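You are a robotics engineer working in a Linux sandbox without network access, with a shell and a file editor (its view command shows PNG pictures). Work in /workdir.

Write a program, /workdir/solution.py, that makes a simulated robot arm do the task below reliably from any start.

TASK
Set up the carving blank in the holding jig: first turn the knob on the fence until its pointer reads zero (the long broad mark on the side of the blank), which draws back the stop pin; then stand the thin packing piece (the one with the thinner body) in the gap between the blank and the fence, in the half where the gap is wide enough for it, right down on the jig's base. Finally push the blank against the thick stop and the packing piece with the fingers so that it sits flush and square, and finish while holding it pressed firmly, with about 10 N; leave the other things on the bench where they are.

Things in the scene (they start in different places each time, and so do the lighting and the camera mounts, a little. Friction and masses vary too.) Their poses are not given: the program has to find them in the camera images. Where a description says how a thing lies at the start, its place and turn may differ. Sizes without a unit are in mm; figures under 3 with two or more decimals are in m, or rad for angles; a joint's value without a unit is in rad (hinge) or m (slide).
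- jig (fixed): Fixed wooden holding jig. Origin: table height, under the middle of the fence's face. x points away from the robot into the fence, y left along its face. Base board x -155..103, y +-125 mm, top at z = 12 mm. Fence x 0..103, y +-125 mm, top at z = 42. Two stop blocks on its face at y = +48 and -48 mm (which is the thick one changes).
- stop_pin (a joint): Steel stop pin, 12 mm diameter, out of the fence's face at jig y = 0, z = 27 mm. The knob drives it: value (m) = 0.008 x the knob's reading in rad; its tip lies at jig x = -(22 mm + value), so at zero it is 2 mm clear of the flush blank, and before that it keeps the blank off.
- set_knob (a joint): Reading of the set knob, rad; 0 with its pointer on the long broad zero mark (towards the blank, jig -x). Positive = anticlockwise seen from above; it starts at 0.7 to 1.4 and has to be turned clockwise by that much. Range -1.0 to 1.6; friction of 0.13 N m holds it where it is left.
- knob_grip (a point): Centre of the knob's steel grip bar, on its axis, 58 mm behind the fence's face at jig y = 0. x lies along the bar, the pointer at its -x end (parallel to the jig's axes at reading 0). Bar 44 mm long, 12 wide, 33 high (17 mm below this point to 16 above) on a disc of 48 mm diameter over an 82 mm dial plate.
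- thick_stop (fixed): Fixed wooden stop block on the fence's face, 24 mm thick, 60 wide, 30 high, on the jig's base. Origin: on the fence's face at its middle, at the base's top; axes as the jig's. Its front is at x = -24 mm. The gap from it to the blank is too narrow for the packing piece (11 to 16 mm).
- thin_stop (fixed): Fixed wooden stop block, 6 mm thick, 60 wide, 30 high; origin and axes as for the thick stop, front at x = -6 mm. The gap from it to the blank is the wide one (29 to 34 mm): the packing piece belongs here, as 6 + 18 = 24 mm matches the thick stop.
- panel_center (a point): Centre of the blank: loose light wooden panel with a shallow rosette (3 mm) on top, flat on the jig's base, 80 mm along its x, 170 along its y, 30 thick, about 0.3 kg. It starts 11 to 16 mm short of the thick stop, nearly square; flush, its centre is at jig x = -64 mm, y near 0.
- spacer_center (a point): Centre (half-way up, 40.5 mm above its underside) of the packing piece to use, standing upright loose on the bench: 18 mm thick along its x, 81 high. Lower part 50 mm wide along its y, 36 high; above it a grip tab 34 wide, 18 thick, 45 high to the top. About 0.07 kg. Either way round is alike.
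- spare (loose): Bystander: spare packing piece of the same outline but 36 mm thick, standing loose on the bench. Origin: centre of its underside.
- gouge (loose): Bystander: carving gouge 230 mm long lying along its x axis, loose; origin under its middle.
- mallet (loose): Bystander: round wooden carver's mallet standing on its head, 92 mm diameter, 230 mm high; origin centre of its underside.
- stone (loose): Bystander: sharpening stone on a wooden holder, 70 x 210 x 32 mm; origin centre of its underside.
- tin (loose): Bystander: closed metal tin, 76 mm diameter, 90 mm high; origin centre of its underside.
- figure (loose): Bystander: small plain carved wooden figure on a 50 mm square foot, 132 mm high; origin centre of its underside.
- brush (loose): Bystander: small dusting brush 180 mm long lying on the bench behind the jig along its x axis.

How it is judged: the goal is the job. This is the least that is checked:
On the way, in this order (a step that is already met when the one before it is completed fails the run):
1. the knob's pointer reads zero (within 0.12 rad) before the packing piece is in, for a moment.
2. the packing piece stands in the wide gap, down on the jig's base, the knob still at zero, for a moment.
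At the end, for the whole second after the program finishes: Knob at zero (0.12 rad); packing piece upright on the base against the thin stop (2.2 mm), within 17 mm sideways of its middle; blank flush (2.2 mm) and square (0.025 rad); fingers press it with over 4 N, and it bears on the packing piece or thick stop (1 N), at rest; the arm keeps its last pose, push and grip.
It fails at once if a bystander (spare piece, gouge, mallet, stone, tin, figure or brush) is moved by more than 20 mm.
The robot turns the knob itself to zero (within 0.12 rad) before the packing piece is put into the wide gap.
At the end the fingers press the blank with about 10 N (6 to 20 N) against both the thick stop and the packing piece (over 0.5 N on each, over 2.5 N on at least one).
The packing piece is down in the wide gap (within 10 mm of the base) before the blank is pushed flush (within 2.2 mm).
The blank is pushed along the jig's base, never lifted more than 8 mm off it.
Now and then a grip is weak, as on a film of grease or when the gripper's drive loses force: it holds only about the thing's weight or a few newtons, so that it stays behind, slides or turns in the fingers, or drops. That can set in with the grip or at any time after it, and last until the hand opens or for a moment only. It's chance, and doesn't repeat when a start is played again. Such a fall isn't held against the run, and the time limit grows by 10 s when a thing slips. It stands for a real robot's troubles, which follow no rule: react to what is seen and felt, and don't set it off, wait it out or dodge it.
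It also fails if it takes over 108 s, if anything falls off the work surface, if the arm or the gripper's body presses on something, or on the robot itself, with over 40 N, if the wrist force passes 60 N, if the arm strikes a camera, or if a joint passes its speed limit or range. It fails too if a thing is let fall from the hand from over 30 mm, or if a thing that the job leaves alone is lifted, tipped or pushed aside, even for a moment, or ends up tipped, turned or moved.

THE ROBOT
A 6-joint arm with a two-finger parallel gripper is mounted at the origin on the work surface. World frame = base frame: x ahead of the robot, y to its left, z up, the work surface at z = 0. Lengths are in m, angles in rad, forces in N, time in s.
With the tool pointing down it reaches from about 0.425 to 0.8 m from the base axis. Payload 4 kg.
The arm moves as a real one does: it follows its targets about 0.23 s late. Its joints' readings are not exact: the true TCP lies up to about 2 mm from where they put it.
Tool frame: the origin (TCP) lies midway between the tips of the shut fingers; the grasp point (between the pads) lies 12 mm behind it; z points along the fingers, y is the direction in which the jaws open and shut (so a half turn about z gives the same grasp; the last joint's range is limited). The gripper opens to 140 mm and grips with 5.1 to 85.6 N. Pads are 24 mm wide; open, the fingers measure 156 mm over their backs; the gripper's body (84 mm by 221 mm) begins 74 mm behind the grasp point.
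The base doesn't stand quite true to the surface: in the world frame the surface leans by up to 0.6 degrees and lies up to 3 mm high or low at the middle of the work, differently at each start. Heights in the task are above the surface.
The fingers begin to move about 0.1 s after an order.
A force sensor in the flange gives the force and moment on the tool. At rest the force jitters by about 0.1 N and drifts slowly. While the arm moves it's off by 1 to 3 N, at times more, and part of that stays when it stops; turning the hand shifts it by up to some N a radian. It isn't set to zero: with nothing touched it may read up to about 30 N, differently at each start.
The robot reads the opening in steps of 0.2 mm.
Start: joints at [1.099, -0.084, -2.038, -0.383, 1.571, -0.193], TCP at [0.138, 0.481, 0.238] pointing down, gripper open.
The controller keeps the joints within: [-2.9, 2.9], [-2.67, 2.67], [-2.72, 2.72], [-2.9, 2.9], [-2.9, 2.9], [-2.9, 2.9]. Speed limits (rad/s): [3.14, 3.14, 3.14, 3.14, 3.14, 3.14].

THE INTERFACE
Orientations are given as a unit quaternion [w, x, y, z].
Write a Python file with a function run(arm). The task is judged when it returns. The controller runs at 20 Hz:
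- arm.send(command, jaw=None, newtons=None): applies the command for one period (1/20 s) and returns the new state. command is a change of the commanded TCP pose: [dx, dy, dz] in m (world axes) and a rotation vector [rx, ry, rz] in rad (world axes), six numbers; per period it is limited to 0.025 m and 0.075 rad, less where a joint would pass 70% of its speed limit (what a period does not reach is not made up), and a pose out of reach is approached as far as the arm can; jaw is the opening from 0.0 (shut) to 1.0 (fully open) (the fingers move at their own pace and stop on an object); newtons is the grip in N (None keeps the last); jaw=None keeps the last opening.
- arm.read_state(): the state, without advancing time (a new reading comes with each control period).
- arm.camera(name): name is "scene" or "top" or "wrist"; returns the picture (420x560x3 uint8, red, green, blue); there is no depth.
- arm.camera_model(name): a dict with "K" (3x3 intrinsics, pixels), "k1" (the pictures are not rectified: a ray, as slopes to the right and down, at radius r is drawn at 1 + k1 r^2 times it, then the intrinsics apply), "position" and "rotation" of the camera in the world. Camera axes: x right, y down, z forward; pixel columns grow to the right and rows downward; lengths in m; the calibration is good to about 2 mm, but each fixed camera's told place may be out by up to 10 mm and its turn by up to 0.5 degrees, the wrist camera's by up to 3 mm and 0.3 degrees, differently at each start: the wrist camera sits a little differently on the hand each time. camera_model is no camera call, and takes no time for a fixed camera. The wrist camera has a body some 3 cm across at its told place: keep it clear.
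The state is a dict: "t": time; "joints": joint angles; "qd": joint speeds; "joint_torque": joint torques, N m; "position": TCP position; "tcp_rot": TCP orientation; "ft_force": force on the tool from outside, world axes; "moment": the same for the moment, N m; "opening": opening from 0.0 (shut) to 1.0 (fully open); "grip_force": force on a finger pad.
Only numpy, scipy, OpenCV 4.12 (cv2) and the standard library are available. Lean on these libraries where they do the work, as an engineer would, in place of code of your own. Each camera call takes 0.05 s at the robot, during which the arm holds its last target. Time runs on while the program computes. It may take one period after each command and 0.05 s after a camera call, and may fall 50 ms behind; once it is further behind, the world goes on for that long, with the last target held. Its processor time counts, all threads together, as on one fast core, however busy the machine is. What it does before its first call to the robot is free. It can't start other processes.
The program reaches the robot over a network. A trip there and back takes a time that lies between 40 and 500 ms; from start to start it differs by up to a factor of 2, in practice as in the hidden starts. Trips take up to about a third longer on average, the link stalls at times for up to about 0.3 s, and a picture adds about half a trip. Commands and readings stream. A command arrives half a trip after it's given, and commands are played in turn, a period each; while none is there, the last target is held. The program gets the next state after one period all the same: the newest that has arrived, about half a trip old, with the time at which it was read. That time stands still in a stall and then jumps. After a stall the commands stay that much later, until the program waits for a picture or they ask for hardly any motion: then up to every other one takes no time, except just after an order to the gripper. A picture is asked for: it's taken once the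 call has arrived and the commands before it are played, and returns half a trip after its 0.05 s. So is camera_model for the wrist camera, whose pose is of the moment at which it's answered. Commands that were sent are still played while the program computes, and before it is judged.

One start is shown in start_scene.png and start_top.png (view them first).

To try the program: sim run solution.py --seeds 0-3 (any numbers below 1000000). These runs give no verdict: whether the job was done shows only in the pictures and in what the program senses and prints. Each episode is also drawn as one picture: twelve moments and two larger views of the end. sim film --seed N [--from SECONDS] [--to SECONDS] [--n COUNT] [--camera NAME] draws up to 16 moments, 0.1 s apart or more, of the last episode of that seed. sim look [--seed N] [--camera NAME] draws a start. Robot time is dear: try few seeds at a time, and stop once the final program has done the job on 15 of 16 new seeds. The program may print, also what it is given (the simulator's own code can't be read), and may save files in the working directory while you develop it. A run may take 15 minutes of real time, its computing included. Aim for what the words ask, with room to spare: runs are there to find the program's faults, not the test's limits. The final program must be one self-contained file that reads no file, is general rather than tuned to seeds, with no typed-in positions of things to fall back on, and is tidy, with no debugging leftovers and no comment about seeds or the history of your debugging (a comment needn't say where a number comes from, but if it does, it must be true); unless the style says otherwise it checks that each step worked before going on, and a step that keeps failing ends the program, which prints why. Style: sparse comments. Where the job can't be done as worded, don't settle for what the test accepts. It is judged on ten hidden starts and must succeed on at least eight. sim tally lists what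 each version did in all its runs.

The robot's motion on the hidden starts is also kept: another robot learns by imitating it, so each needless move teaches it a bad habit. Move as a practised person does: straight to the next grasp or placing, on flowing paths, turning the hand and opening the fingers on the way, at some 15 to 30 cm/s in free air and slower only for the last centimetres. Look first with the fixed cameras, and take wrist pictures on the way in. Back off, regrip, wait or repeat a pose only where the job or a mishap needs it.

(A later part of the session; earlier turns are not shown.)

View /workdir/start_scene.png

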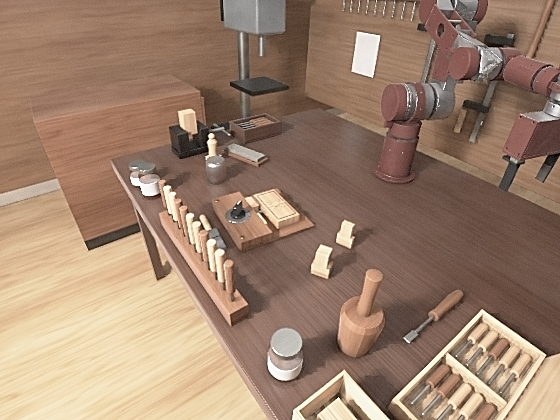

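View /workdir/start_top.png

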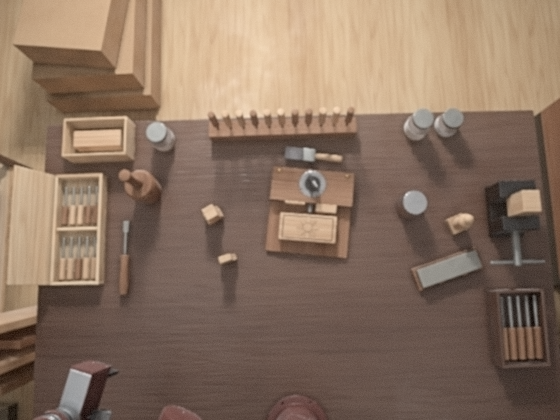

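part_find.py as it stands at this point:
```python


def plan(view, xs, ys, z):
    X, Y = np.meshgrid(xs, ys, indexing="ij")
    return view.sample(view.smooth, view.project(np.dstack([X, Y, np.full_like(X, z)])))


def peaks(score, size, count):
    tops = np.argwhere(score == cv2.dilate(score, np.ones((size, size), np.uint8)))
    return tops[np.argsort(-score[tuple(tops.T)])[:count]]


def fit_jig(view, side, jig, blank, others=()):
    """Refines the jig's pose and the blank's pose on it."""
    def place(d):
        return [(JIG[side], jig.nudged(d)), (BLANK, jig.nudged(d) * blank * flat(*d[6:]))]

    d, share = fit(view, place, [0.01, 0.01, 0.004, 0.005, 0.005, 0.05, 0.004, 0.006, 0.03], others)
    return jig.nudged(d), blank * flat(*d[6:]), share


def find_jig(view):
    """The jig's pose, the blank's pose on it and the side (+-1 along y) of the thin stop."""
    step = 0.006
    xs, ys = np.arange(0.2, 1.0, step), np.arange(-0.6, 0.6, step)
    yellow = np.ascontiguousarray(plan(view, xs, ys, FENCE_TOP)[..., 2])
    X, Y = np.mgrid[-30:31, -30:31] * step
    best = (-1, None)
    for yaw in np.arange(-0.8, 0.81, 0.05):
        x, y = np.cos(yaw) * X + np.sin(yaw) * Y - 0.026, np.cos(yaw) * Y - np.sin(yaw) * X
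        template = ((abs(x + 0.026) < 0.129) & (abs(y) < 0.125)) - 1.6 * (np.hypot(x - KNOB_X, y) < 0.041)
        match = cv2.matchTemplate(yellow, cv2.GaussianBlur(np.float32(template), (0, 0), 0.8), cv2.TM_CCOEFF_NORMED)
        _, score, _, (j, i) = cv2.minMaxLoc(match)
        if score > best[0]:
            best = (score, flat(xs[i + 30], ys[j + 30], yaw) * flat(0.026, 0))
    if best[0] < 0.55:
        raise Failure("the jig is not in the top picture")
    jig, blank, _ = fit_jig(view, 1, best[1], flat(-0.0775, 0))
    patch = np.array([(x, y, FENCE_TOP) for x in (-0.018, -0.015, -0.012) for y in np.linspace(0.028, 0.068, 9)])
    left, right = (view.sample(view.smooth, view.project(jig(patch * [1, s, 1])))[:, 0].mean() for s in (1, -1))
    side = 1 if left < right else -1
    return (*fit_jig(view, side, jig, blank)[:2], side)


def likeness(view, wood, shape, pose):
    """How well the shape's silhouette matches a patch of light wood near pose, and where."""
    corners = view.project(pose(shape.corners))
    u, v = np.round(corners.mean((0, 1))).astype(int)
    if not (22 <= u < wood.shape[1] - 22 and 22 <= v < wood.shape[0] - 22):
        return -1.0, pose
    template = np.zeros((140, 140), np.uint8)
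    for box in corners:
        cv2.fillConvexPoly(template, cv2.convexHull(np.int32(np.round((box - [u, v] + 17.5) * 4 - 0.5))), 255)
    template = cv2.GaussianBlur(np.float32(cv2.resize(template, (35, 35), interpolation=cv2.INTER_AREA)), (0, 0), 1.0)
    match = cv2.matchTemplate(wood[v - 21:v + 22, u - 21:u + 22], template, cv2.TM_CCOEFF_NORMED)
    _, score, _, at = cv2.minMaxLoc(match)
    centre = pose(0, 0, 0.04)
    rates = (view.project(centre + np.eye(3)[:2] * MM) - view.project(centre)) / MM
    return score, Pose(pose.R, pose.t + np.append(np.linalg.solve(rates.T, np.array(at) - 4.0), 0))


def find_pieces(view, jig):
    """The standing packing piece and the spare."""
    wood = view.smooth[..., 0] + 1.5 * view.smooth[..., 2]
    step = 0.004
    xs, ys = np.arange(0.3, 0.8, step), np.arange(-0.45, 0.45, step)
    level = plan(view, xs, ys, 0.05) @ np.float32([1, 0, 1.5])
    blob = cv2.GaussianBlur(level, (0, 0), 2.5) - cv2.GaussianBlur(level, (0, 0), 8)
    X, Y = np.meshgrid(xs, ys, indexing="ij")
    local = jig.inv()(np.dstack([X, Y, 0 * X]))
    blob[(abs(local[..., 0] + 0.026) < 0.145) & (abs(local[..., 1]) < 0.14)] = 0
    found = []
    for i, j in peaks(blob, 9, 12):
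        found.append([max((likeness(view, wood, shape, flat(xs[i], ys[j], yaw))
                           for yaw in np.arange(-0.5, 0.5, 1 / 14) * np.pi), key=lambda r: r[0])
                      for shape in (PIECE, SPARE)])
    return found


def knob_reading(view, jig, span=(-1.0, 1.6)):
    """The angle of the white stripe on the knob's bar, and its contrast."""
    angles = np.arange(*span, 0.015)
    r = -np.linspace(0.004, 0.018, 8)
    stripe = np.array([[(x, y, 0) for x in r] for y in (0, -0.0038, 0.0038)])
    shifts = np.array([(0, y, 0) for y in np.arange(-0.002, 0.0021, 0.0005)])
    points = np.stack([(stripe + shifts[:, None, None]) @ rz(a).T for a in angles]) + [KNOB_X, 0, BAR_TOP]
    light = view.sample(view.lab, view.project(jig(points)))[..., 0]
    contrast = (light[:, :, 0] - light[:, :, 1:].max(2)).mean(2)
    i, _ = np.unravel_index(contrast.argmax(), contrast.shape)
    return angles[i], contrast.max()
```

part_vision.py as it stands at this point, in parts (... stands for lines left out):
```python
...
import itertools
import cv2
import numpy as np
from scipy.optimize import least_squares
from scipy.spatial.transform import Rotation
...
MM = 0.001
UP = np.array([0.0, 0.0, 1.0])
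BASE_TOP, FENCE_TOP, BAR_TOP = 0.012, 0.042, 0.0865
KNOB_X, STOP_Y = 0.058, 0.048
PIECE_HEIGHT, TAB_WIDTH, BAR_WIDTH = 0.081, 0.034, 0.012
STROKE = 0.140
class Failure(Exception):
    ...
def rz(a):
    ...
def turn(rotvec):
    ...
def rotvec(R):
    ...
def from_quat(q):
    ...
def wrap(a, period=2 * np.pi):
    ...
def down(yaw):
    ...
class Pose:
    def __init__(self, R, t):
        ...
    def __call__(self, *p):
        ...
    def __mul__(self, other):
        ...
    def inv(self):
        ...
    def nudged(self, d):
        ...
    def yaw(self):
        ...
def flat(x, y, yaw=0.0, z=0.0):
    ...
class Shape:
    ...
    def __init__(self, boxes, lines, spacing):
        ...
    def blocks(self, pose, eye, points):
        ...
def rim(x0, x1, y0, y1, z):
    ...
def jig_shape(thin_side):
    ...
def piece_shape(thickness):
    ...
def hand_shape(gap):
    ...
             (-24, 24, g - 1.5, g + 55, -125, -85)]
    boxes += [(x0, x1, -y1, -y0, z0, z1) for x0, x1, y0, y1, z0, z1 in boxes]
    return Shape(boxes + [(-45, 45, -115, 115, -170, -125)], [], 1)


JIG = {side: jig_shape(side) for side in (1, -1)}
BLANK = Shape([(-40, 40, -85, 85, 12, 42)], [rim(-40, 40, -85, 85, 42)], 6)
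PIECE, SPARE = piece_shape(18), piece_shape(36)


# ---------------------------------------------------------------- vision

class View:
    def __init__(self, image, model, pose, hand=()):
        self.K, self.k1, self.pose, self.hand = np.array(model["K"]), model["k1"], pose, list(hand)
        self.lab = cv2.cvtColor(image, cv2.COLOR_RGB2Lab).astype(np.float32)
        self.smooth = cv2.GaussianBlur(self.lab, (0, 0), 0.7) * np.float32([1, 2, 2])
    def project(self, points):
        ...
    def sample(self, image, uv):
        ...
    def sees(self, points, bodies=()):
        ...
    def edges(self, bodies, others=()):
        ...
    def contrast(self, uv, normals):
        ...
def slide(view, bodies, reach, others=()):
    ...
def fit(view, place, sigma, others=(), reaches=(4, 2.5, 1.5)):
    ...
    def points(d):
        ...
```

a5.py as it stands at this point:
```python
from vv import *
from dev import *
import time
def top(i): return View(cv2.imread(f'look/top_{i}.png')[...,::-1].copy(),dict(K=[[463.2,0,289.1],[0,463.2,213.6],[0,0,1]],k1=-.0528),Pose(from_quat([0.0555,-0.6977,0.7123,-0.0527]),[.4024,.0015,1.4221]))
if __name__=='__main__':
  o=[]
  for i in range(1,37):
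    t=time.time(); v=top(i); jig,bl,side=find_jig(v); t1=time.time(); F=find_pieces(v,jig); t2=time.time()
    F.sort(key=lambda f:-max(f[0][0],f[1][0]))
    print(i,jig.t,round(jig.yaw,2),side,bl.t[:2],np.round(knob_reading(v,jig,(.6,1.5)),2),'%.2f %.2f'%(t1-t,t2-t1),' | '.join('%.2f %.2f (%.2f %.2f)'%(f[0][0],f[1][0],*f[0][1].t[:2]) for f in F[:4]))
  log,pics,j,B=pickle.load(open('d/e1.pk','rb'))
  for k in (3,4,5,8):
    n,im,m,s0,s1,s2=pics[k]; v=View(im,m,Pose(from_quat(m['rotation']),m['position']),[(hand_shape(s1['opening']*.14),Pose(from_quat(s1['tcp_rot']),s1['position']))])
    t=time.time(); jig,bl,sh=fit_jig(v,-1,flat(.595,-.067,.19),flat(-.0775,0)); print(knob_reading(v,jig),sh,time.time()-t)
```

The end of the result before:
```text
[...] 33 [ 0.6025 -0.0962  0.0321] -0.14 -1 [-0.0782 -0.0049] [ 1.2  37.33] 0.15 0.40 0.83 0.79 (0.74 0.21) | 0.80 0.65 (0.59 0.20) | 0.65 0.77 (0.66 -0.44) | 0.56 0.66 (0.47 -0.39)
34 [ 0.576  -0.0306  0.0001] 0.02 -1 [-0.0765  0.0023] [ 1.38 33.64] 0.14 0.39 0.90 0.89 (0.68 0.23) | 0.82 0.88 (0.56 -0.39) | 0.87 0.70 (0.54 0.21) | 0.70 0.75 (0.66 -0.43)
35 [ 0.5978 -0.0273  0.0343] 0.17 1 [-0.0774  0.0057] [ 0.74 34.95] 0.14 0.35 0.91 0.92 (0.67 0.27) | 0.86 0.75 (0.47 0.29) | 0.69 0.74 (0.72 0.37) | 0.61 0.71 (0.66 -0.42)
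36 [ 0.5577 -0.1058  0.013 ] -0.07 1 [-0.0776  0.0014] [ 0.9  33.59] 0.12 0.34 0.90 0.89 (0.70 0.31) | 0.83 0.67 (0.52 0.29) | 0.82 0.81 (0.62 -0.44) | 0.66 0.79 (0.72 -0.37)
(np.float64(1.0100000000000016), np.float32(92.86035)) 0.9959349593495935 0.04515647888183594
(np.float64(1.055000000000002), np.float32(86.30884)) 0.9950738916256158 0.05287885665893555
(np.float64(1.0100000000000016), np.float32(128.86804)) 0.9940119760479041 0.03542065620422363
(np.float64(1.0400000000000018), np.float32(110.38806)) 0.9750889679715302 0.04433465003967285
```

```bash
cd /workdir; python3 - <<'E'
s=open('part_find.py').read()
a=s.index('def likeness'); b=s.index('def knob_reading')
s=s[:a]+'''def likeness(view, wood, solids, pose, half):
    """How well a stack of solids, lit from above, matches the light wood near pose; and where."""
    corners = view.project(pose(solids))
    u, v = np.round(corners.mean((0, 1))).astype(int)
    m, n = half + 4, 2 * half + 1
    if not (m <= u < wood.shape[1] - m and m <= v < wood.shape[0] - m):
        return -1.0, pose
    template = np.zeros((4 * n, 4 * n), np.uint8)
    for solid, pixels in zip(solids, np.int32((corners - [u, v] + n / 2) * 4)):
        cv2.fillConvexPoly(template, cv2.convexHull(pixels), 140)
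        cv2.fillConvexPoly(template, cv2.convexHull(pixels[solid[:, 2] == solid[:, 2].max()]), 255)
    template = cv2.GaussianBlur(np.float32(cv2.resize(template, (n, n), interpolation=cv2.INTER_AREA)), (0, 0), 1.0)
    match = cv2.matchTemplate(wood[v - m:v + m + 1, u - m:u + m + 1], template, cv2.TM_CCOEFF_NORMED)
    _, score, _, at = cv2.minMaxLoc(match)
    centre = pose(solids.mean((0, 1)))
    rates = (view.project(centre + np.eye(3)[:2] * MM) - view.project(centre)) / MM
    return score, Pose(pose.R, pose.t + np.append(np.linalg.solve(rates.T, np.array(at) - 4.0), 0))


def find_loose(view, jig):
    """The standing packing piece, the spare and the mallet."""
    wood = view.smooth[..., 0] + 1.5 * view.smooth[..., 2]
    xs, ys = np.arange(0.3, 0.8, 0.004), np.arange(-0.52, 0.52, 0.004)
    level = plan(view, xs, ys, 0.06) @ np.float32([1, 0, 1.5])
    X, Y = np.meshgrid(xs, ys, indexing="ij")
    local = jig.inv()(np.dstack([X, Y, 0 * X]))
    free = (abs(local[..., 0] + 0.026) > 0.145) | (abs(local[..., 1]) > 0.14)

    def spots(size, count):
        blob = (cv2.GaussianBlur(level, (0, 0), size) - cv2.GaussianBlur(level, (0, 0), 3 * size)) * free
        return [(xs[i], ys[j]) for i, j in peaks(blob, 9, count)]

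    def best(solids, places, yaws, half):
        return max((likeness(view, wood, solids, flat(*p, yaw), half) for p in places for yaw in yaws),
                   key=lambda r: r[0])

    yaws = np.arange(-0.5, 0.5, 1 / 12) * np.pi
    found = [[best(shape.corners, [p], yaws, 16) for shape in (PIECE, SPARE)] for p in spots(2.5, 14)]
    return found, best(MALLET, spots(7, 10), [0], 30)


'''+s[b:]
open('part_find.py','w').write(s)
s=open('part_vision.py').read()
s=s.replace("PIECE, SPARE = piece_shape(18), piece_shape(36)\n","""PIECE, SPARE = piece_shape(18), piece_shape(36)
MALLET = np.array([[(r * np.cos(a), r * np.sin(a), z) for z in heights for a in np.arange(12) * np.pi / 6]
                   for r, heights in ((46, (0, 110)), (18, (110, 230)))]) * MM
""")
open('part_vision.py','w').write(s)
E
cat part_vision.py part_find.py > vv.py
cat > a6.py <<'E'
from a5 import *
o=[]
for i in range(1,37):
    t=time.time(); v=top(i); jig,bl,side=find_jig(v); t1=time.time(); F,M=find_loose(v,jig); t2=time.time()
    F.sort(key=lambda f:-(2*f[0][0]-f[1][0])); P=F[0][0][1]; a=F[:2]
    G=sorted(F[1:],key=lambda f:-f[1][0])
    print(i,'%.2f'%(t2-t1),' | '.join('%.2f %.2f (%.2f %.2f)'%(f[0][0],f[1][0],*f[0][1].t[:2]) for f in a+G[:2]),'M %.2f'%M[0],M[1].t[:2],P.inv()(M[1].t)[:2],round(P.yaw,2))
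    im=cv2.imread(f'look/top_{i}.png'); im=cv2.resize(im,None,fx=2,fy=2)
    for sol,p in ((MALLET,M[1]),(PIECE.corners,P),(SPARE.corners,G[0][1][1])):
        for c in v.project(p(sol)): cv2.polylines(im,[cv2.convexHull(np.int32(c*2+1))],True,(0,255,0))
    o.append(im[290:640,210:510])
sheet(o[:24],6)
E
OMP_NUM_THREADS=1 python3 a6.py
```

View /workdir/m.png

```text
1 0.28 0.94 0.76 (0.49 0.32) | 0.87 0.97 (0.65 0.27) | 0.87 0.97 (0.65 0.27) | 0.63 0.72 (0.70 -0.39) M 0.82 [0.6381 0.4478] [0.1122 0.1614] -0.26
2 0.28 0.85 0.76 (0.60 0.33) | 0.90 0.94 (0.67 0.28) | 0.90 0.94 (0.67 0.28) | 0.82 0.83 (0.60 -0.45) M 0.67 [0.72   0.3877] [0.0969 0.0868] -0.26
3 0.26 0.87 0.75 (0.50 0.25) | 0.88 0.92 (0.70 0.23) | 0.88 0.92 (0.70 0.23) | 0.83 0.84 (0.61 -0.47) M 0.58 [ 0.4443 -0.3806] [ 0.1044 -0.6238] -0.26
4 0.26 0.89 0.70 (0.54 0.36) | 0.89 0.83 (0.59 -0.52) | 0.86 0.90 (0.67 0.27) | 0.89 0.83 (0.59 -0.52) M 0.62 [ 0.4428 -0.4362] [-0.1011 -0.7972] -0.0
5 0.27 0.91 0.78 (0.47 0.35) | 0.79 0.75 (0.60 -0.46) | 0.87 0.94 (0.69 0.23) | 0.79 0.75 (0.60 -0.46) M 0.60 [ 0.4415 -0.4392] [ 0.1743 -0.7683] -0.26
6 0.28 0.87 0.74 (0.39 0.31) | 0.87 0.90 (0.57 -0.47) | 0.87 0.90 (0.57 -0.47) | 0.82 0.82 (0.69 0.22) M 0.64 [ 0.4069 -0.4105] [ 0.02   -0.7185] -0.0
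7 0.35 0.86 0.71 (0.53 0.27) | 0.87 0.82 (0.62 -0.50) | 0.83 0.85 (0.71 0.25) | 0.87 0.82 (0.62 -0.50) M 0.59 [ 0.467  -0.4241] [-0.3989 -0.5689] 0.52
8 0.33 0.89 0.73 (0.50 0.29) | 0.83 0.87 (0.66 0.24) | 0.83 0.87 (0.66 0.24) | 0.80 0.86 (0.55 -0.46) M 0.58 [0.6959 0.4696] [0.1959 0.1816] -0.0
9 0.33 0.90 0.73 (0.44 0.29) | 0.90 0.95 (0.68 0.26) | 0.90 0.95 (0.68 0.26) | 0.78 0.83 (0.59 -0.32) M 0.78 [0.6721 0.3888] [0.2523 0.0336] 0.26
10 0.36 0.88 0.74 (0.53 0.37) | 0.91 0.91 (0.66 0.32) | 0.91 0.91 (0.66 0.32) | 0.83 0.87 (0.57 -0.46) M 0.73 [0.7278 0.4457] [ 0.2107 -0.0367] 0.52
11 0.36 0.89 0.73 (0.45 0.32) | 0.84 0.82 (0.59 -0.48) | 0.90 0.96 (0.70 0.21) | 0.84 0.82 (0.59 -0.48) M 0.67 [0.6721 0.3568] [ 0.227  -0.0186] 0.26
12 0.35 0.88 0.73 (0.52 0.40) | 0.87 0.91 (0.72 0.31) | 0.87 0.91 (0.72 0.31) | 0.63 0.72 (0.65 -0.44) M 0.81 [0.7001 0.4276] [0.1392 0.1112] -0.52
13 0.34 0.90 0.73 (0.48 0.24) | 0.84 0.83 (0.54 -0.47) | 0.85 0.93 (0.64 0.31) | 0.84 0.83 (0.54 -0.47) M 0.58 [ 0.7158 -0.4037] [ 0.2359 -0.6447] -0.0
14 0.36 0.91 0.75 (0.45 0.27) | 0.86 0.87 (0.73 0.27) | 0.86 0.87 (0.73 0.27) | 0.69 0.78 (0.74 0.38) M 0.67 [0.72   0.3877] [0.2279 0.185 ] -0.26
15 0.35 0.90 0.71 (0.48 0.29) | 0.90 0.90 (0.69 0.25) | 0.90 0.90 (0.69 0.25) | 0.77 0.74 (0.62 -0.47) M 0.80 [0.712  0.3717] [0.2458 0.0208] 0.26
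16 0.35 0.90 0.74 (0.52 0.25) | 0.86 0.87 (0.69 0.23) | 0.86 0.87 (0.69 0.23) | 0.64 0.73 (0.72 -0.43) M 0.76 [0.6362 0.3757] [0.0758 0.1474] -0.26
17 0.34 0.84 0.69 (0.49 0.30) | 0.84 0.83 (0.66 0.23) | 0.84 0.86 (0.58 -0.48) | 0.84 0.83 (0.66 0.23) M 0.48 [ 0.6748 -0.418 ] [ 0.1859 -0.715 ] -0.0
18 0.35 0.89 0.72 (0.52 0.28) | 0.78 0.77 (0.60 -0.43) | 0.87 0.94 (0.69 0.27) | 0.78 0.77 (0.60 -0.43) M 0.62 [ 0.4625 -0.4717] [-0.0615 -0.7477] -0.0
19 0.35 0.89 0.71 (0.48 0.30) | 0.88 0.85 (0.56 -0.49) | 0.87 0.89 (0.67 0.26) | 0.88 0.85 (0.56 -0.49) M 0.75 [0.652  0.4697] [0.2119 0.122 ] 0.26
20 0.27 0.90 0.74 (0.50 0.23) | 0.83 0.85 (0.57 -0.46) | 0.85 0.91 (0.66 0.26) | 0.83 0.85 (0.57 -0.46) M 0.65 [0.712  0.4117] [0.1573 0.2323] -0.26
21 0.30 0.89 0.73 (0.48 0.24) | 0.74 0.62 (0.77 0.09) | 0.83 0.85 (0.69 0.32) | 0.81 0.83 (0.62 -0.50) M 0.70 [0.6958 0.4667] [0.1508 0.271 ] -0.26
22 0.37 0.89 0.71 (0.48 0.28) | 0.80 0.80 (0.69 0.27) | 0.77 0.88 (0.58 -0.49) | 0.80 0.80 (0.69 0.27) M 0.57 [ 0.7212 -0.4269] [-0.1446 -0.7328] 0.52
23 0.40 0.86 0.70 (0.50 0.34) | 0.89 0.87 (0.70 0.27) | 0.89 0.87 (0.70 0.27) | 0.79 0.85 (0.60 -0.44) M 0.58 [0.7358 0.3938] [0.2358 0.0498] -0.0
24 0.30 0.91 0.79 (0.49 0.28) | 0.86 0.87 (0.68 0.22) | 0.86 0.87 (0.68 0.22) | 0.79 0.85 (0.56 -0.43) M 0.66 [0.6721 0.4247] [0.0871 0.2173] -0.52
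25 0.35 0.88 0.73 (0.47 0.33) | 0.90 0.93 (0.72 0.27) | 0.90 0.93 (0.72 0.27) | 0.82 0.81 (0.58 -0.47) M 0.78 [0.7199 0.3847] [0.248  0.0557] -0.0
26 0.32 0.90 0.73 (0.52 0.32) | 0.90 0.90 (0.66 0.26) | 0.90 0.90 (0.66 0.26) | 0.82 0.84 (0.58 -0.49) M 0.73 [0.684  0.4407] [0.1856 0.0742] 0.26
27 0.26 0.80 0.69 (0.55 0.22) | 0.88 0.87 (0.55 -0.44) | 0.88 0.87 (0.55 -0.44) | 0.82 0.86 (0.65 0.28) M 0.55 [ 0.427  -0.3797] [-0.1209 -0.5966] -0.0
28 0.29 0.85 0.73 (0.50 0.32) | 0.87 0.88 (0.66 0.28) | 0.87 0.88 (0.66 0.28) | 0.80 0.85 (0.58 -0.43) M 0.55 [0.6759 0.3999] [0.1495 0.1218] -0.26
29 0.38 0.88 0.73 (0.57 0.32) | 0.85 0.89 (0.68 0.22) | 0.85 0.89 (0.68 0.22) | 0.81 0.86 (0.59 -0.48) M 0.64 [0.7081 0.3667] [ 0.1447 -0.0296] 0.52
30 0.34 0.90 0.70 (0.48 0.28) | 0.89 0.88 (0.65 0.27) | 0.89 0.88 (0.65 0.27) | 0.61 0.69 (0.67 0.42) M 0.79 [0.6522 0.4237] [0.2074 0.0932] 0.26
31 0.36 0.91 0.72 (0.48 0.28) | 0.90 0.93 (0.69 0.24) | 0.90 0.93 (0.69 0.24) | 0.78 0.82 (0.54 -0.40) M 0.61 [0.6882 0.4186] [0.2378 0.0829] 0.26
32 0.36 0.84 0.69 (0.49 0.24) | 0.84 0.82 (0.64 -0.47) | 0.84 0.82 (0.64 -0.47) | 0.80 0.82 (0.65 0.27) M 0.60 [0.7161 0.3906] [0.2231 0.1466] -0.0
33 0.39 0.82 0.68 (0.58 0.19) | 0.85 0.83 (0.59 -0.53) | 0.85 0.83 (0.59 -0.53) | 0.82 0.83 (0.73 0.20) M 0.56 [0.7201 0.4335] [0.0693 0.2676] -0.26
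34 0.34 0.90 0.73 (0.54 0.21) | 0.88 0.91 (0.68 0.23) | 0.88 0.91 (0.68 0.23) | 0.81 0.86 (0.55 -0.39) M 0.60 [ 0.6521 -0.4222] [-0.0558 -0.6416] 0.26
35 0.38 0.88 0.78 (0.47 0.28) | 0.84 0.79 (0.61 -0.51) | 0.89 0.93 (0.67 0.26) | 0.84 0.79 (0.61 -0.51) M 0.72 [0.6961 0.3797] [0.1473 0.1991] -0.52
36 0.36 0.84 0.69 (0.52 0.29) | 0.88 0.91 (0.70 0.32) | 0.88 0.91 (0.70 0.32) | 0.83 0.82 (0.61 -0.44) M 0.55 [0.7082 0.4176] [0.1922 0.1296] -0.0
```

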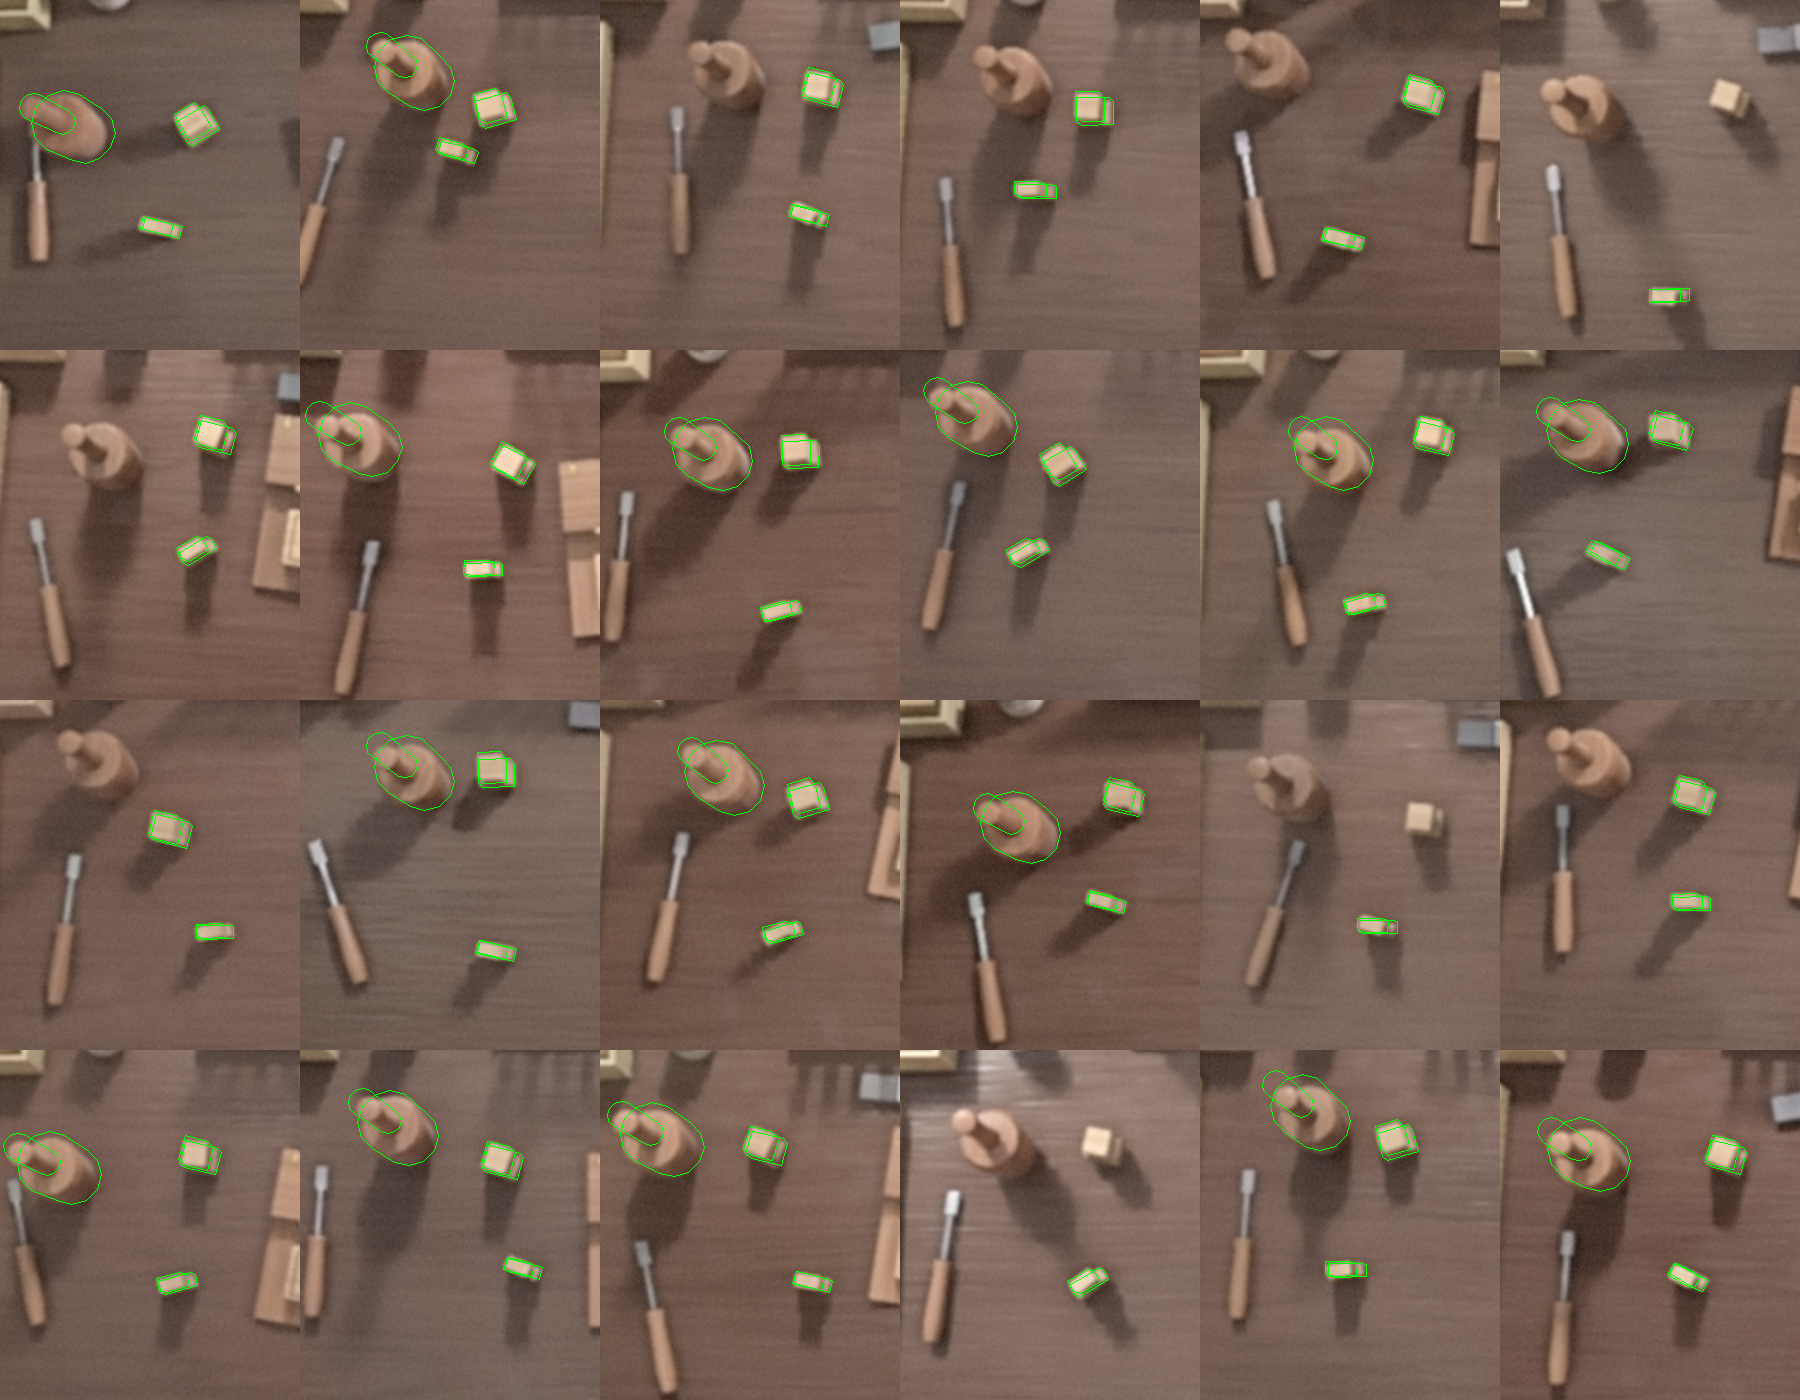

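```bash
cd /workdir; python3 - <<'E'
s=open('part_find.py').read()
s=s.replace('''def likeness(view, wood, solids, pose, half):
    """How well a stack of solids, lit from above, matches the light wood near pose; and where."""''','''def likeness(view, wood, solids, pose, half, side_shade):
    """How well a stack of solids matches the wood in the picture near pose; and where."""''')
s=s.replace("m, n = half + 4, 2 * half + 1","reach = half // 4\n    m, n = half + reach, 2 * half + 1")
s=s.replace("cv2.convexHull(pixels), 140)","cv2.convexHull(pixels), side_shade)").replace("np.array(at) - 4.0","np.array(at) - reach")
a=s.index('def find_loose'); b=s.index('def knob_reading')
s=s[:a]+'''def find_loose(view, jig):
    """The standing packing piece, and the spare and the mallet near it."""
    yellow = np.ascontiguousarray(view.smooth[..., 2])
    light = view.smooth[..., 0] + 1.5 * yellow
    X, Y = np.mgrid[0.3:0.8:0.004, -0.52:0.52:0.004]
    ground = np.dstack([X, Y, np.full_like(X, 0.06)])
    local = jig.inv()(ground)
    free = (abs(local[..., 0] + 0.026) > 0.145) | (abs(local[..., 1]) > 0.14)

    def spots(wood, size, count):
        level = view.sample(wood, view.project(ground))
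        blob = cv2.GaussianBlur(level, (0, 0), size) - cv2.GaussianBlur(level, (0, 0), 3 * size)
        return [ground[i, j, :2] for i, j in peaks(blob * free, 9, count)]

    def best(matches):
        return max(matches, key=lambda m: m[0])

    def match(shape, place):
        return best(likeness(view, light, shape.corners, flat(*place, yaw), 16, 140)
                    for yaw in np.arange(-0.5, 0.5, 1 / 12) * np.pi)

    found = [(match(PIECE, p), match(SPARE, p)) for p in spots(light, 2.5, 12)]
    score, piece = best((2 * thin[0] - thick[0], thin[1]) for thin, thick in found)
    if score < 0.75:
        raise Failure("the thin packing piece is not in the top picture")
    piece = piece.nudged(fit(view, lambda d: [(PIECE, piece.nudged(d))], [0.003] * 2 + [1e-4] * 3 + [0.15],
                             reaches=(1.5, 1.5))[0])
    spare = best((score - 2 * (not 0.04 < np.linalg.norm(pose.t - piece.t) < 0.4), pose) for _, (score, pose) in found)
    free &= np.linalg.norm(ground - piece.t, axis=2) < 0.4
    mallet = best(likeness(view, yellow, MALLET, flat(*p), 28, 255) for p in spots(yellow, 7, 5))
    return piece, spare[1], mallet[1]


'''+s[b:]
s=s.replace('''def plan(view, xs, ys, z):
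    X, Y = np.meshgrid(xs, ys, indexing="ij")
    return view.sample(view.smooth, view.project(np.dstack([X, Y, np.full_like(X, z)])))


''','')
s=s.replace('''    xs, ys = np.arange(0.2, 1.0, step), np.arange(-0.6, 0.6, step)
    yellow = np.ascontiguousarray(plan(view, xs, ys, FENCE_TOP)[..., 2])
''','''    X, Y = np.mgrid[0.2:1.0:step, -0.6:0.6:step]
    ground = np.dstack([X, Y, np.full_like(X, FENCE_TOP)])
    yellow = np.ascontiguousarray(view.sample(view.smooth, view.project(ground))[..., 2])
''').replace("flat(xs[i + 30], ys[j + 30], yaw)","flat(*ground[i + 30, j + 30, :2], yaw)")
open('part_find.py','w').write(s)
E
cat part_vision.py part_find.py > vv.py
cat > a6.py <<'E'
from a5 import *
o=[]
for i in range(1,37):
    t=time.time(); v=top(i); jig,bl,side=find_jig(v); t1=time.time(); P,S,M=find_loose(v,jig); t2=time.time()
    im=cv2.imread(f'look/top_{i}.png'); im=cv2.resize(im,None,fx=1.5,fy=1.5)
    for sol,p in ((MALLET,M),(PIECE.corners,P),(SPARE.corners,S)):
        for c in v.project(p(sol)): cv2.polylines(im,[cv2.convexHull(np.int32(c*1.5+.75))],True,(0,255,0))
    o.append(im[220:490,160:370])
print(t2-t1)
sheet(o,9)
E
OMP_NUM_THREADS=1 python3 a6.py
cat > part_robot.py <<'E'


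# ---------------------------------------------------------------- motion

RATE = 20
HOME = [0.138, 0.481, 0.238]


class Leg:
    """A straight or bowed stretch of a path. It starts while the one before is slowing down, by the share blend."""

    def __init__(self, pose, speed=0.27, ramp=0.5, blend=1.0, spin=1.0, bow=(0, 0, 0), gap=None):
        self.pose, self.speed, self.ramp, self.blend, self.spin = pose, speed, ramp, blend, spin
        self.bow, self.gap = np.array(bow, float), gap


class Robot:
    def __init__(self, arm):
        self.arm = arm
        self.state = arm.read_state()
        self.target = Pose(down(self.pose.yaw), HOME)
        self.lens = arm.camera_model("wrist")
        self.mount = self.pose.inv() * Pose(from_quat(self.lens["rotation"]), self.lens["position"])

    @property
    def pose(self):
        return Pose(from_quat(self.state["tcp_rot"]), self.state["position"])

    @property
    def gap(self):
        return self.state["opening"] * STROKE

    @property
    def force(self):
        return np.array(self.state["ft_force"])

    @property
    def error(self):
        return np.linalg.norm(self.pose.t - self.target.t) + 0.1 * np.linalg.norm(rotvec(self.pose.R @ self.target.R.T))

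    def step(self, pose=None, gap=None, newtons=None):
        pose = pose or self.target
        command = np.concatenate([pose.t - self.target.t, rotvec(pose.R @ self.target.R.T)])
        self.state = self.arm.send(command, jaw=None if gap is None else gap / STROKE, newtons=newtons)
        self.target = pose

    def wait(self, done, periods):
        for _ in range(periods):
            if done():
                return True
            self.step()
        return done()

    def settle(self, within=0.001):
        return self.wait(lambda: self.error < within, 24)

    def mean_force(self, periods=3):
        readings = []
        for _ in range(periods):
            self.step()
            readings.append(self.force)
        return np.mean(readings, 0)

    def move(self, *legs, stop=None):
        """Follows the legs as one flowing path; False if stop() cut it short."""
        start = last = self.target
        parts, end, overlap = [], 0, 0
        for leg in legs:
            shift, spin = leg.pose.t - last.t, rotvec(leg.pose.R @ last.R.T)
            length = np.linalg.norm(shift) + 2 * np.linalg.norm(leg.bow)
            cruise = max(1, int(np.ceil(RATE * max(length / leg.speed, np.linalg.norm(spin) / leg.spin))))
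            ramp = round(leg.ramp * RATE)
            rates = np.convolve(np.ones(cruise), np.hanning(ramp + 2)[1:-1])
            begin = end - round(leg.blend * min(overlap, ramp))
            parts.append((leg, shift, spin, begin, np.cumsum(rates) / rates.sum()))
            last, end, overlap = leg.pose, begin + len(rates), ramp
        for i in range(end):
            R, t, gap = start.R, start.t, None
            for leg, shift, spin, begin, progress in parts:
                if i >= begin:
                    s = progress[min(i - begin, len(progress) - 1)]
                    R, t = turn(spin * s) @ R, t + shift * s + leg.bow * 4 * s * (1 - s)
                    gap = leg.gap if i == begin else gap
            self.step(Pose(R, t), gap)
            if stop and stop():
                return False
        return True

    def grip(self, newtons):
        """Shuts the fingers until they stop, and returns their gap."""
        before = self.gap
        self.step(gap=0, newtons=newtons)
        self.wait(lambda: self.gap < before - 0.002, 25)
        seen = []
        for _ in range(30):
            self.step()
            seen.append((self.state["t"], self.gap))
            earlier = [gap for t, gap in seen if t < seen[-1][0] - 0.09]
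            if earlier and earlier[-1] - self.gap < 0.0003:
                break
        return self.gap

    def release(self, gap):
        self.step(gap=gap)
        for _ in range(4):
            self.step()

    def fixed_view(self, name):
        model = self.arm.camera_model(name)
        return View(self.arm.camera(name), model, Pose(from_quat(model["rotation"]), model["position"]))

    def look(self):
        for hold in (3, 8, 8):
            for _ in range(hold):
                self.step()
            image = self.arm.camera("wrist")
            self.state = self.arm.read_state()
            if self.error < 0.003:
                break
        return View(image, self.lens, self.pose * self.mount, [(hand_shape(self.gap), self.pose)])
E
cat > part_task.py <<'E'


# ---------------------------------------------------------------- the job

def raised(pose, height):
    return Pose(pose.R, pose.t + UP * height)


class Job:
    def __init__(self, arm):
        self.robot = Robot(arm)
        view = self.robot.fixed_view("top")
        self.jig, self.blank, self.side = find_jig(view)
        self.piece, self.spare, self.mallet = find_loose(view, self.jig)
        self.reading = knob_reading(view, self.jig, (0.7, 1.4))[0]
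        self.robot.look()

    def on_jig(self, x, y, z, yaw=0.0):
        return self.jig * Pose(down(yaw), [x, y, z])

    def see_jig(self, view, others=()):
        jig, blank, share = fit_jig(view, self.side, self.jig, self.blank, others)
        note("jig", jig(KNOB_X, 0, FENCE_TOP), jig.yaw, blank.t, blank.yaw, share)
        if share > 0.7:
            self.jig, self.blank = jig, blank
        return share > 0.7

    def zero_knob(self):
        robot = self.robot
        hover = self.on_jig(KNOB_X, 0, 0.135, self.reading)
        middle = (hover.t + robot.target.t) / 2 * [1, 1, 0]
        bow = middle * max(0, 0.47 / np.linalg.norm(middle) - 1)
        robot.move(Leg(hover, 0.3, 0.6, bow=bow, gap=0.06))
        view = robot.look()
        rough = self.jig
        self.jig = rough.nudged(np.append(slide(view, [(JIG[self.side], rough)], 0.03, [(BLANK, rough * self.blank)])[0], [0, 0, 0]))
        if not (self.see_jig(view) and self.see_jig(view)):
            raise Failure("the wrist camera does not find the jig")
        for thing in (self.piece, self.spare, self.mallet):
            thing.t[:2] += (self.jig.t - rough.t)[:2]
        note("top reading", self.reading)
        reading, contrast = knob_reading(view, self.jig)
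        for _ in range(5):
            note("reading", reading, contrast)
            if abs(reading) < 0.05:
                return
            robot.move(Leg(self.on_jig(KNOB_X, 0, 0.105, reading), 0.15, 0.3, gap=0.036),
                       Leg(self.on_jig(KNOB_X, 0, 0.063, reading), 0.12, 0.3))
            note("grip", robot.grip(25))
            robot.move(Leg(self.on_jig(KNOB_X, 0, 0.063), spin=0.9, ramp=0.4))
            robot.settle(0.003)
            robot.release(0.04)
            view = robot.look()
            self.see_jig(view)
            reading, contrast = knob_reading(view, self.jig)
        raise Failure("the knob does not come to zero")

    def fetch(self):
        robot = self.robot
        hold = Pose(down(0), [0, 0, 0.045])
        robot.move(Leg(raised(robot.target, 0.062), 0.25, 0.3),
                   Leg(raised(self.piece * hold, 0.08), 0.3, 0.5, gap=0.07))
        view = robot.look()
        piece = self.piece
        shift, score = max((slide(view, [(PIECE, piece * flat(0, 0, a))], 0.016) + (a,) for a in (0,)), key=lambda r: r[1])[:2]
        piece = Pose(self.jig.R @ rz(piece.yaw - self.jig.yaw), piece.t + shift)
        d, share = fit(view, lambda d: [(PIECE, piece.nudged(d))], [0.01, 0.01, 0.003, 0.005, 0.005, 0.2])
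        self.piece = piece.nudged(d)
        note("piece", shift, score, d, share, self.piece.t, self.jig.inv()(self.piece.t))
        robot.move(Leg(raised(self.piece * hold, 0.05), 0.15, 0.3, gap=0.058), Leg(self.piece * hold, 0.12, 0.3))
        note("grip", robot.grip(25))
        self.hold = self.piece.inv() * robot.target

    def insert(self):
        robot = self.robot
        seat = self.jig * flat(-0.019, self.side * STOP_Y, 0, BASE_TOP)
        above = raised(seat * self.hold, 0.048)
        robot.move(Leg(raised(robot.target, above.t[2] - robot.target.t[2]), 0.2, 0.3), Leg(above, 0.25, 0.5))
        view = robot.look()
        piece = robot.pose * self.hold.inv()
        self.see_jig(view, [(PIECE, piece)])
        d, share = fit(view, lambda d: [(PIECE, piece.nudged(d))], [0.003, 0.003, 0.003, 0.03, 0.03, 0.03])
        note("held", d, share, robot.gap)
        seat = self.jig * flat(-0.019, self.side * STOP_Y, 0, BASE_TOP)
        robot.move(Leg(raised(seat * self.hold, 0.005), 0.08, 0.3))
        robot.settle()
        zero = robot.mean_force()
        robot.move(Leg(raised(seat * self.hold, -0.005), 0.005, 0.1), stop=lambda: (robot.force - zero)[2] > 2.5)
        note("down", (seat * self.hold).inv()(robot.pose.t), robot.force - zero, robot.mean_force(10) - zero)
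        robot.release(0.05)
        view = robot.look()
        d, share = fit(view, lambda d: [(PIECE, seat.nudged(d))], [0.003, 0.003, 0.002, 0.02, 0.02, 0.03], [(JIG[self.side], self.jig), (BLANK, self.jig * self.blank)])
        note("seated", d, share)
        self.piece = seat.nudged(d)

    def press(self):
        robot = self.robot
        back = self.blank.t[0] - 0.052
        robot.move(Leg(self.on_jig(-0.05, self.side * STOP_Y, 0.064), 0.15, 0.3),
                   Leg(self.on_jig(back - 0.01, 0, 0.064), 0.2, 0.3, gap=0),
                   Leg(self.on_jig(back - 0.008, 0, 0.022), 0.12, 0.3, blend=0.6))
        robot.settle()
        zero = robot.mean_force()
        push = lambda: -(robot.force - zero) @ self.jig.R[:, 0]
        robot.move(Leg(self.on_jig(-0.120, 0, 0.022), 0.03, 0.2))
        for _ in range(40):
            robot.settle()
            robot.mean_force(8)
            note("push", self.jig.inv()(robot.target.t)[0], self.jig.inv()(robot.pose.t)[0], push())
            if push() > 9:
                break
            robot.step(robot.target.nudged(np.append(self.jig.R[:, 0] * (0.001 if push() < 3 else 0.0003), [0, 0, 0])))
        robot.mean_force(40)
        note("push", push())
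        robot.look()


def run(arm):
    try:
        job = Job(arm)
        job.zero_knob()
        job.fetch()
        job.insert()
        job.press()
    except Failure as failure:
        print("Stopped:", failure)
E
cat > rec.py <<'E'


import pickle, os, glob
_L = dict(steps=[], pics=[], notes=[], models={})
_A = [None]
def note(*a):
    np.set_printoptions(precision=4, suppress=True, linewidth=200)
    t = _A[0].read_state()['t']
    _L['notes'].append((t, a))
    print('%.2f' % t, *[round(float(x), 4) if isinstance(x, (float, np.floating)) else x for x in a])
class _Rec:
    def __init__(s, arm): s.a = arm; s.cmd = np.zeros(6)
    def read_state(s): return s.a.read_state()
    def send(s, c, jaw=None, newtons=None):
        jaw, newtons = _hook(s, jaw, newtons)
        st = s.a.send(c, jaw=jaw, newtons=newtons); s.cmd = s.cmd + c
        _L['steps'].append((s.cmd, jaw, st)); return st
    def camera(s, n):
        im = s.a.camera(n); _L['pics'].append((n, im, s.a.read_state())); return im
    def camera_model(s, n):
        m = s.a.camera_model(n); _L['models'].setdefault(n, (m, s.a.read_state())); return m
def _hook(s, jaw, newtons): return jaw, newtons
_run = run
def run(arm):
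    _A[0] = arm
    try: _run(_Rec(arm))
    finally:
        f = 'd/r_%s.pk' % os.urandom(2).hex(); print('log', f); pickle.dump(_L, open(f, 'wb'))
E
cat > mk.sh <<'E'
cat part_vision.py part_find.py part_robot.py part_task.py > vv.py; cat vv.py rec.py > devsol.py
E
sh mk.sh; sim run devsol.py --seeds 1
```

View /workdir/m.png

```text
0.236922025680542
seed 1: stopped at 8.68 s: the force at the wrist passed 60 N (8.68 s, 0.29 s of it while the program computed)
  peaks (forces smoothed over 0.04 s; joint_speed as a share of its limit): {'wrist_N': 60.1, 'joint_speed': 0.24}
  printed:
    6.46 jig [ 0.6539 -0.0584  0.0421] 0.1919 [-0.0773 -0.0017  0.    ] -0.0099 1.0
    6.46 jig [ 0.6539 -0.0584  0.0419] 0.1916 [-0.0772 -0.0016  0.    ] -0.0084 0.9954
    6.46 top reading 1.03
    6.46 reading 1.01 89.9797
    7.90 grip 0.012
    log d/r_16ec.pk
seed 1 drawn, picture: /workdir/pics/film_3_1.png
1 run
```

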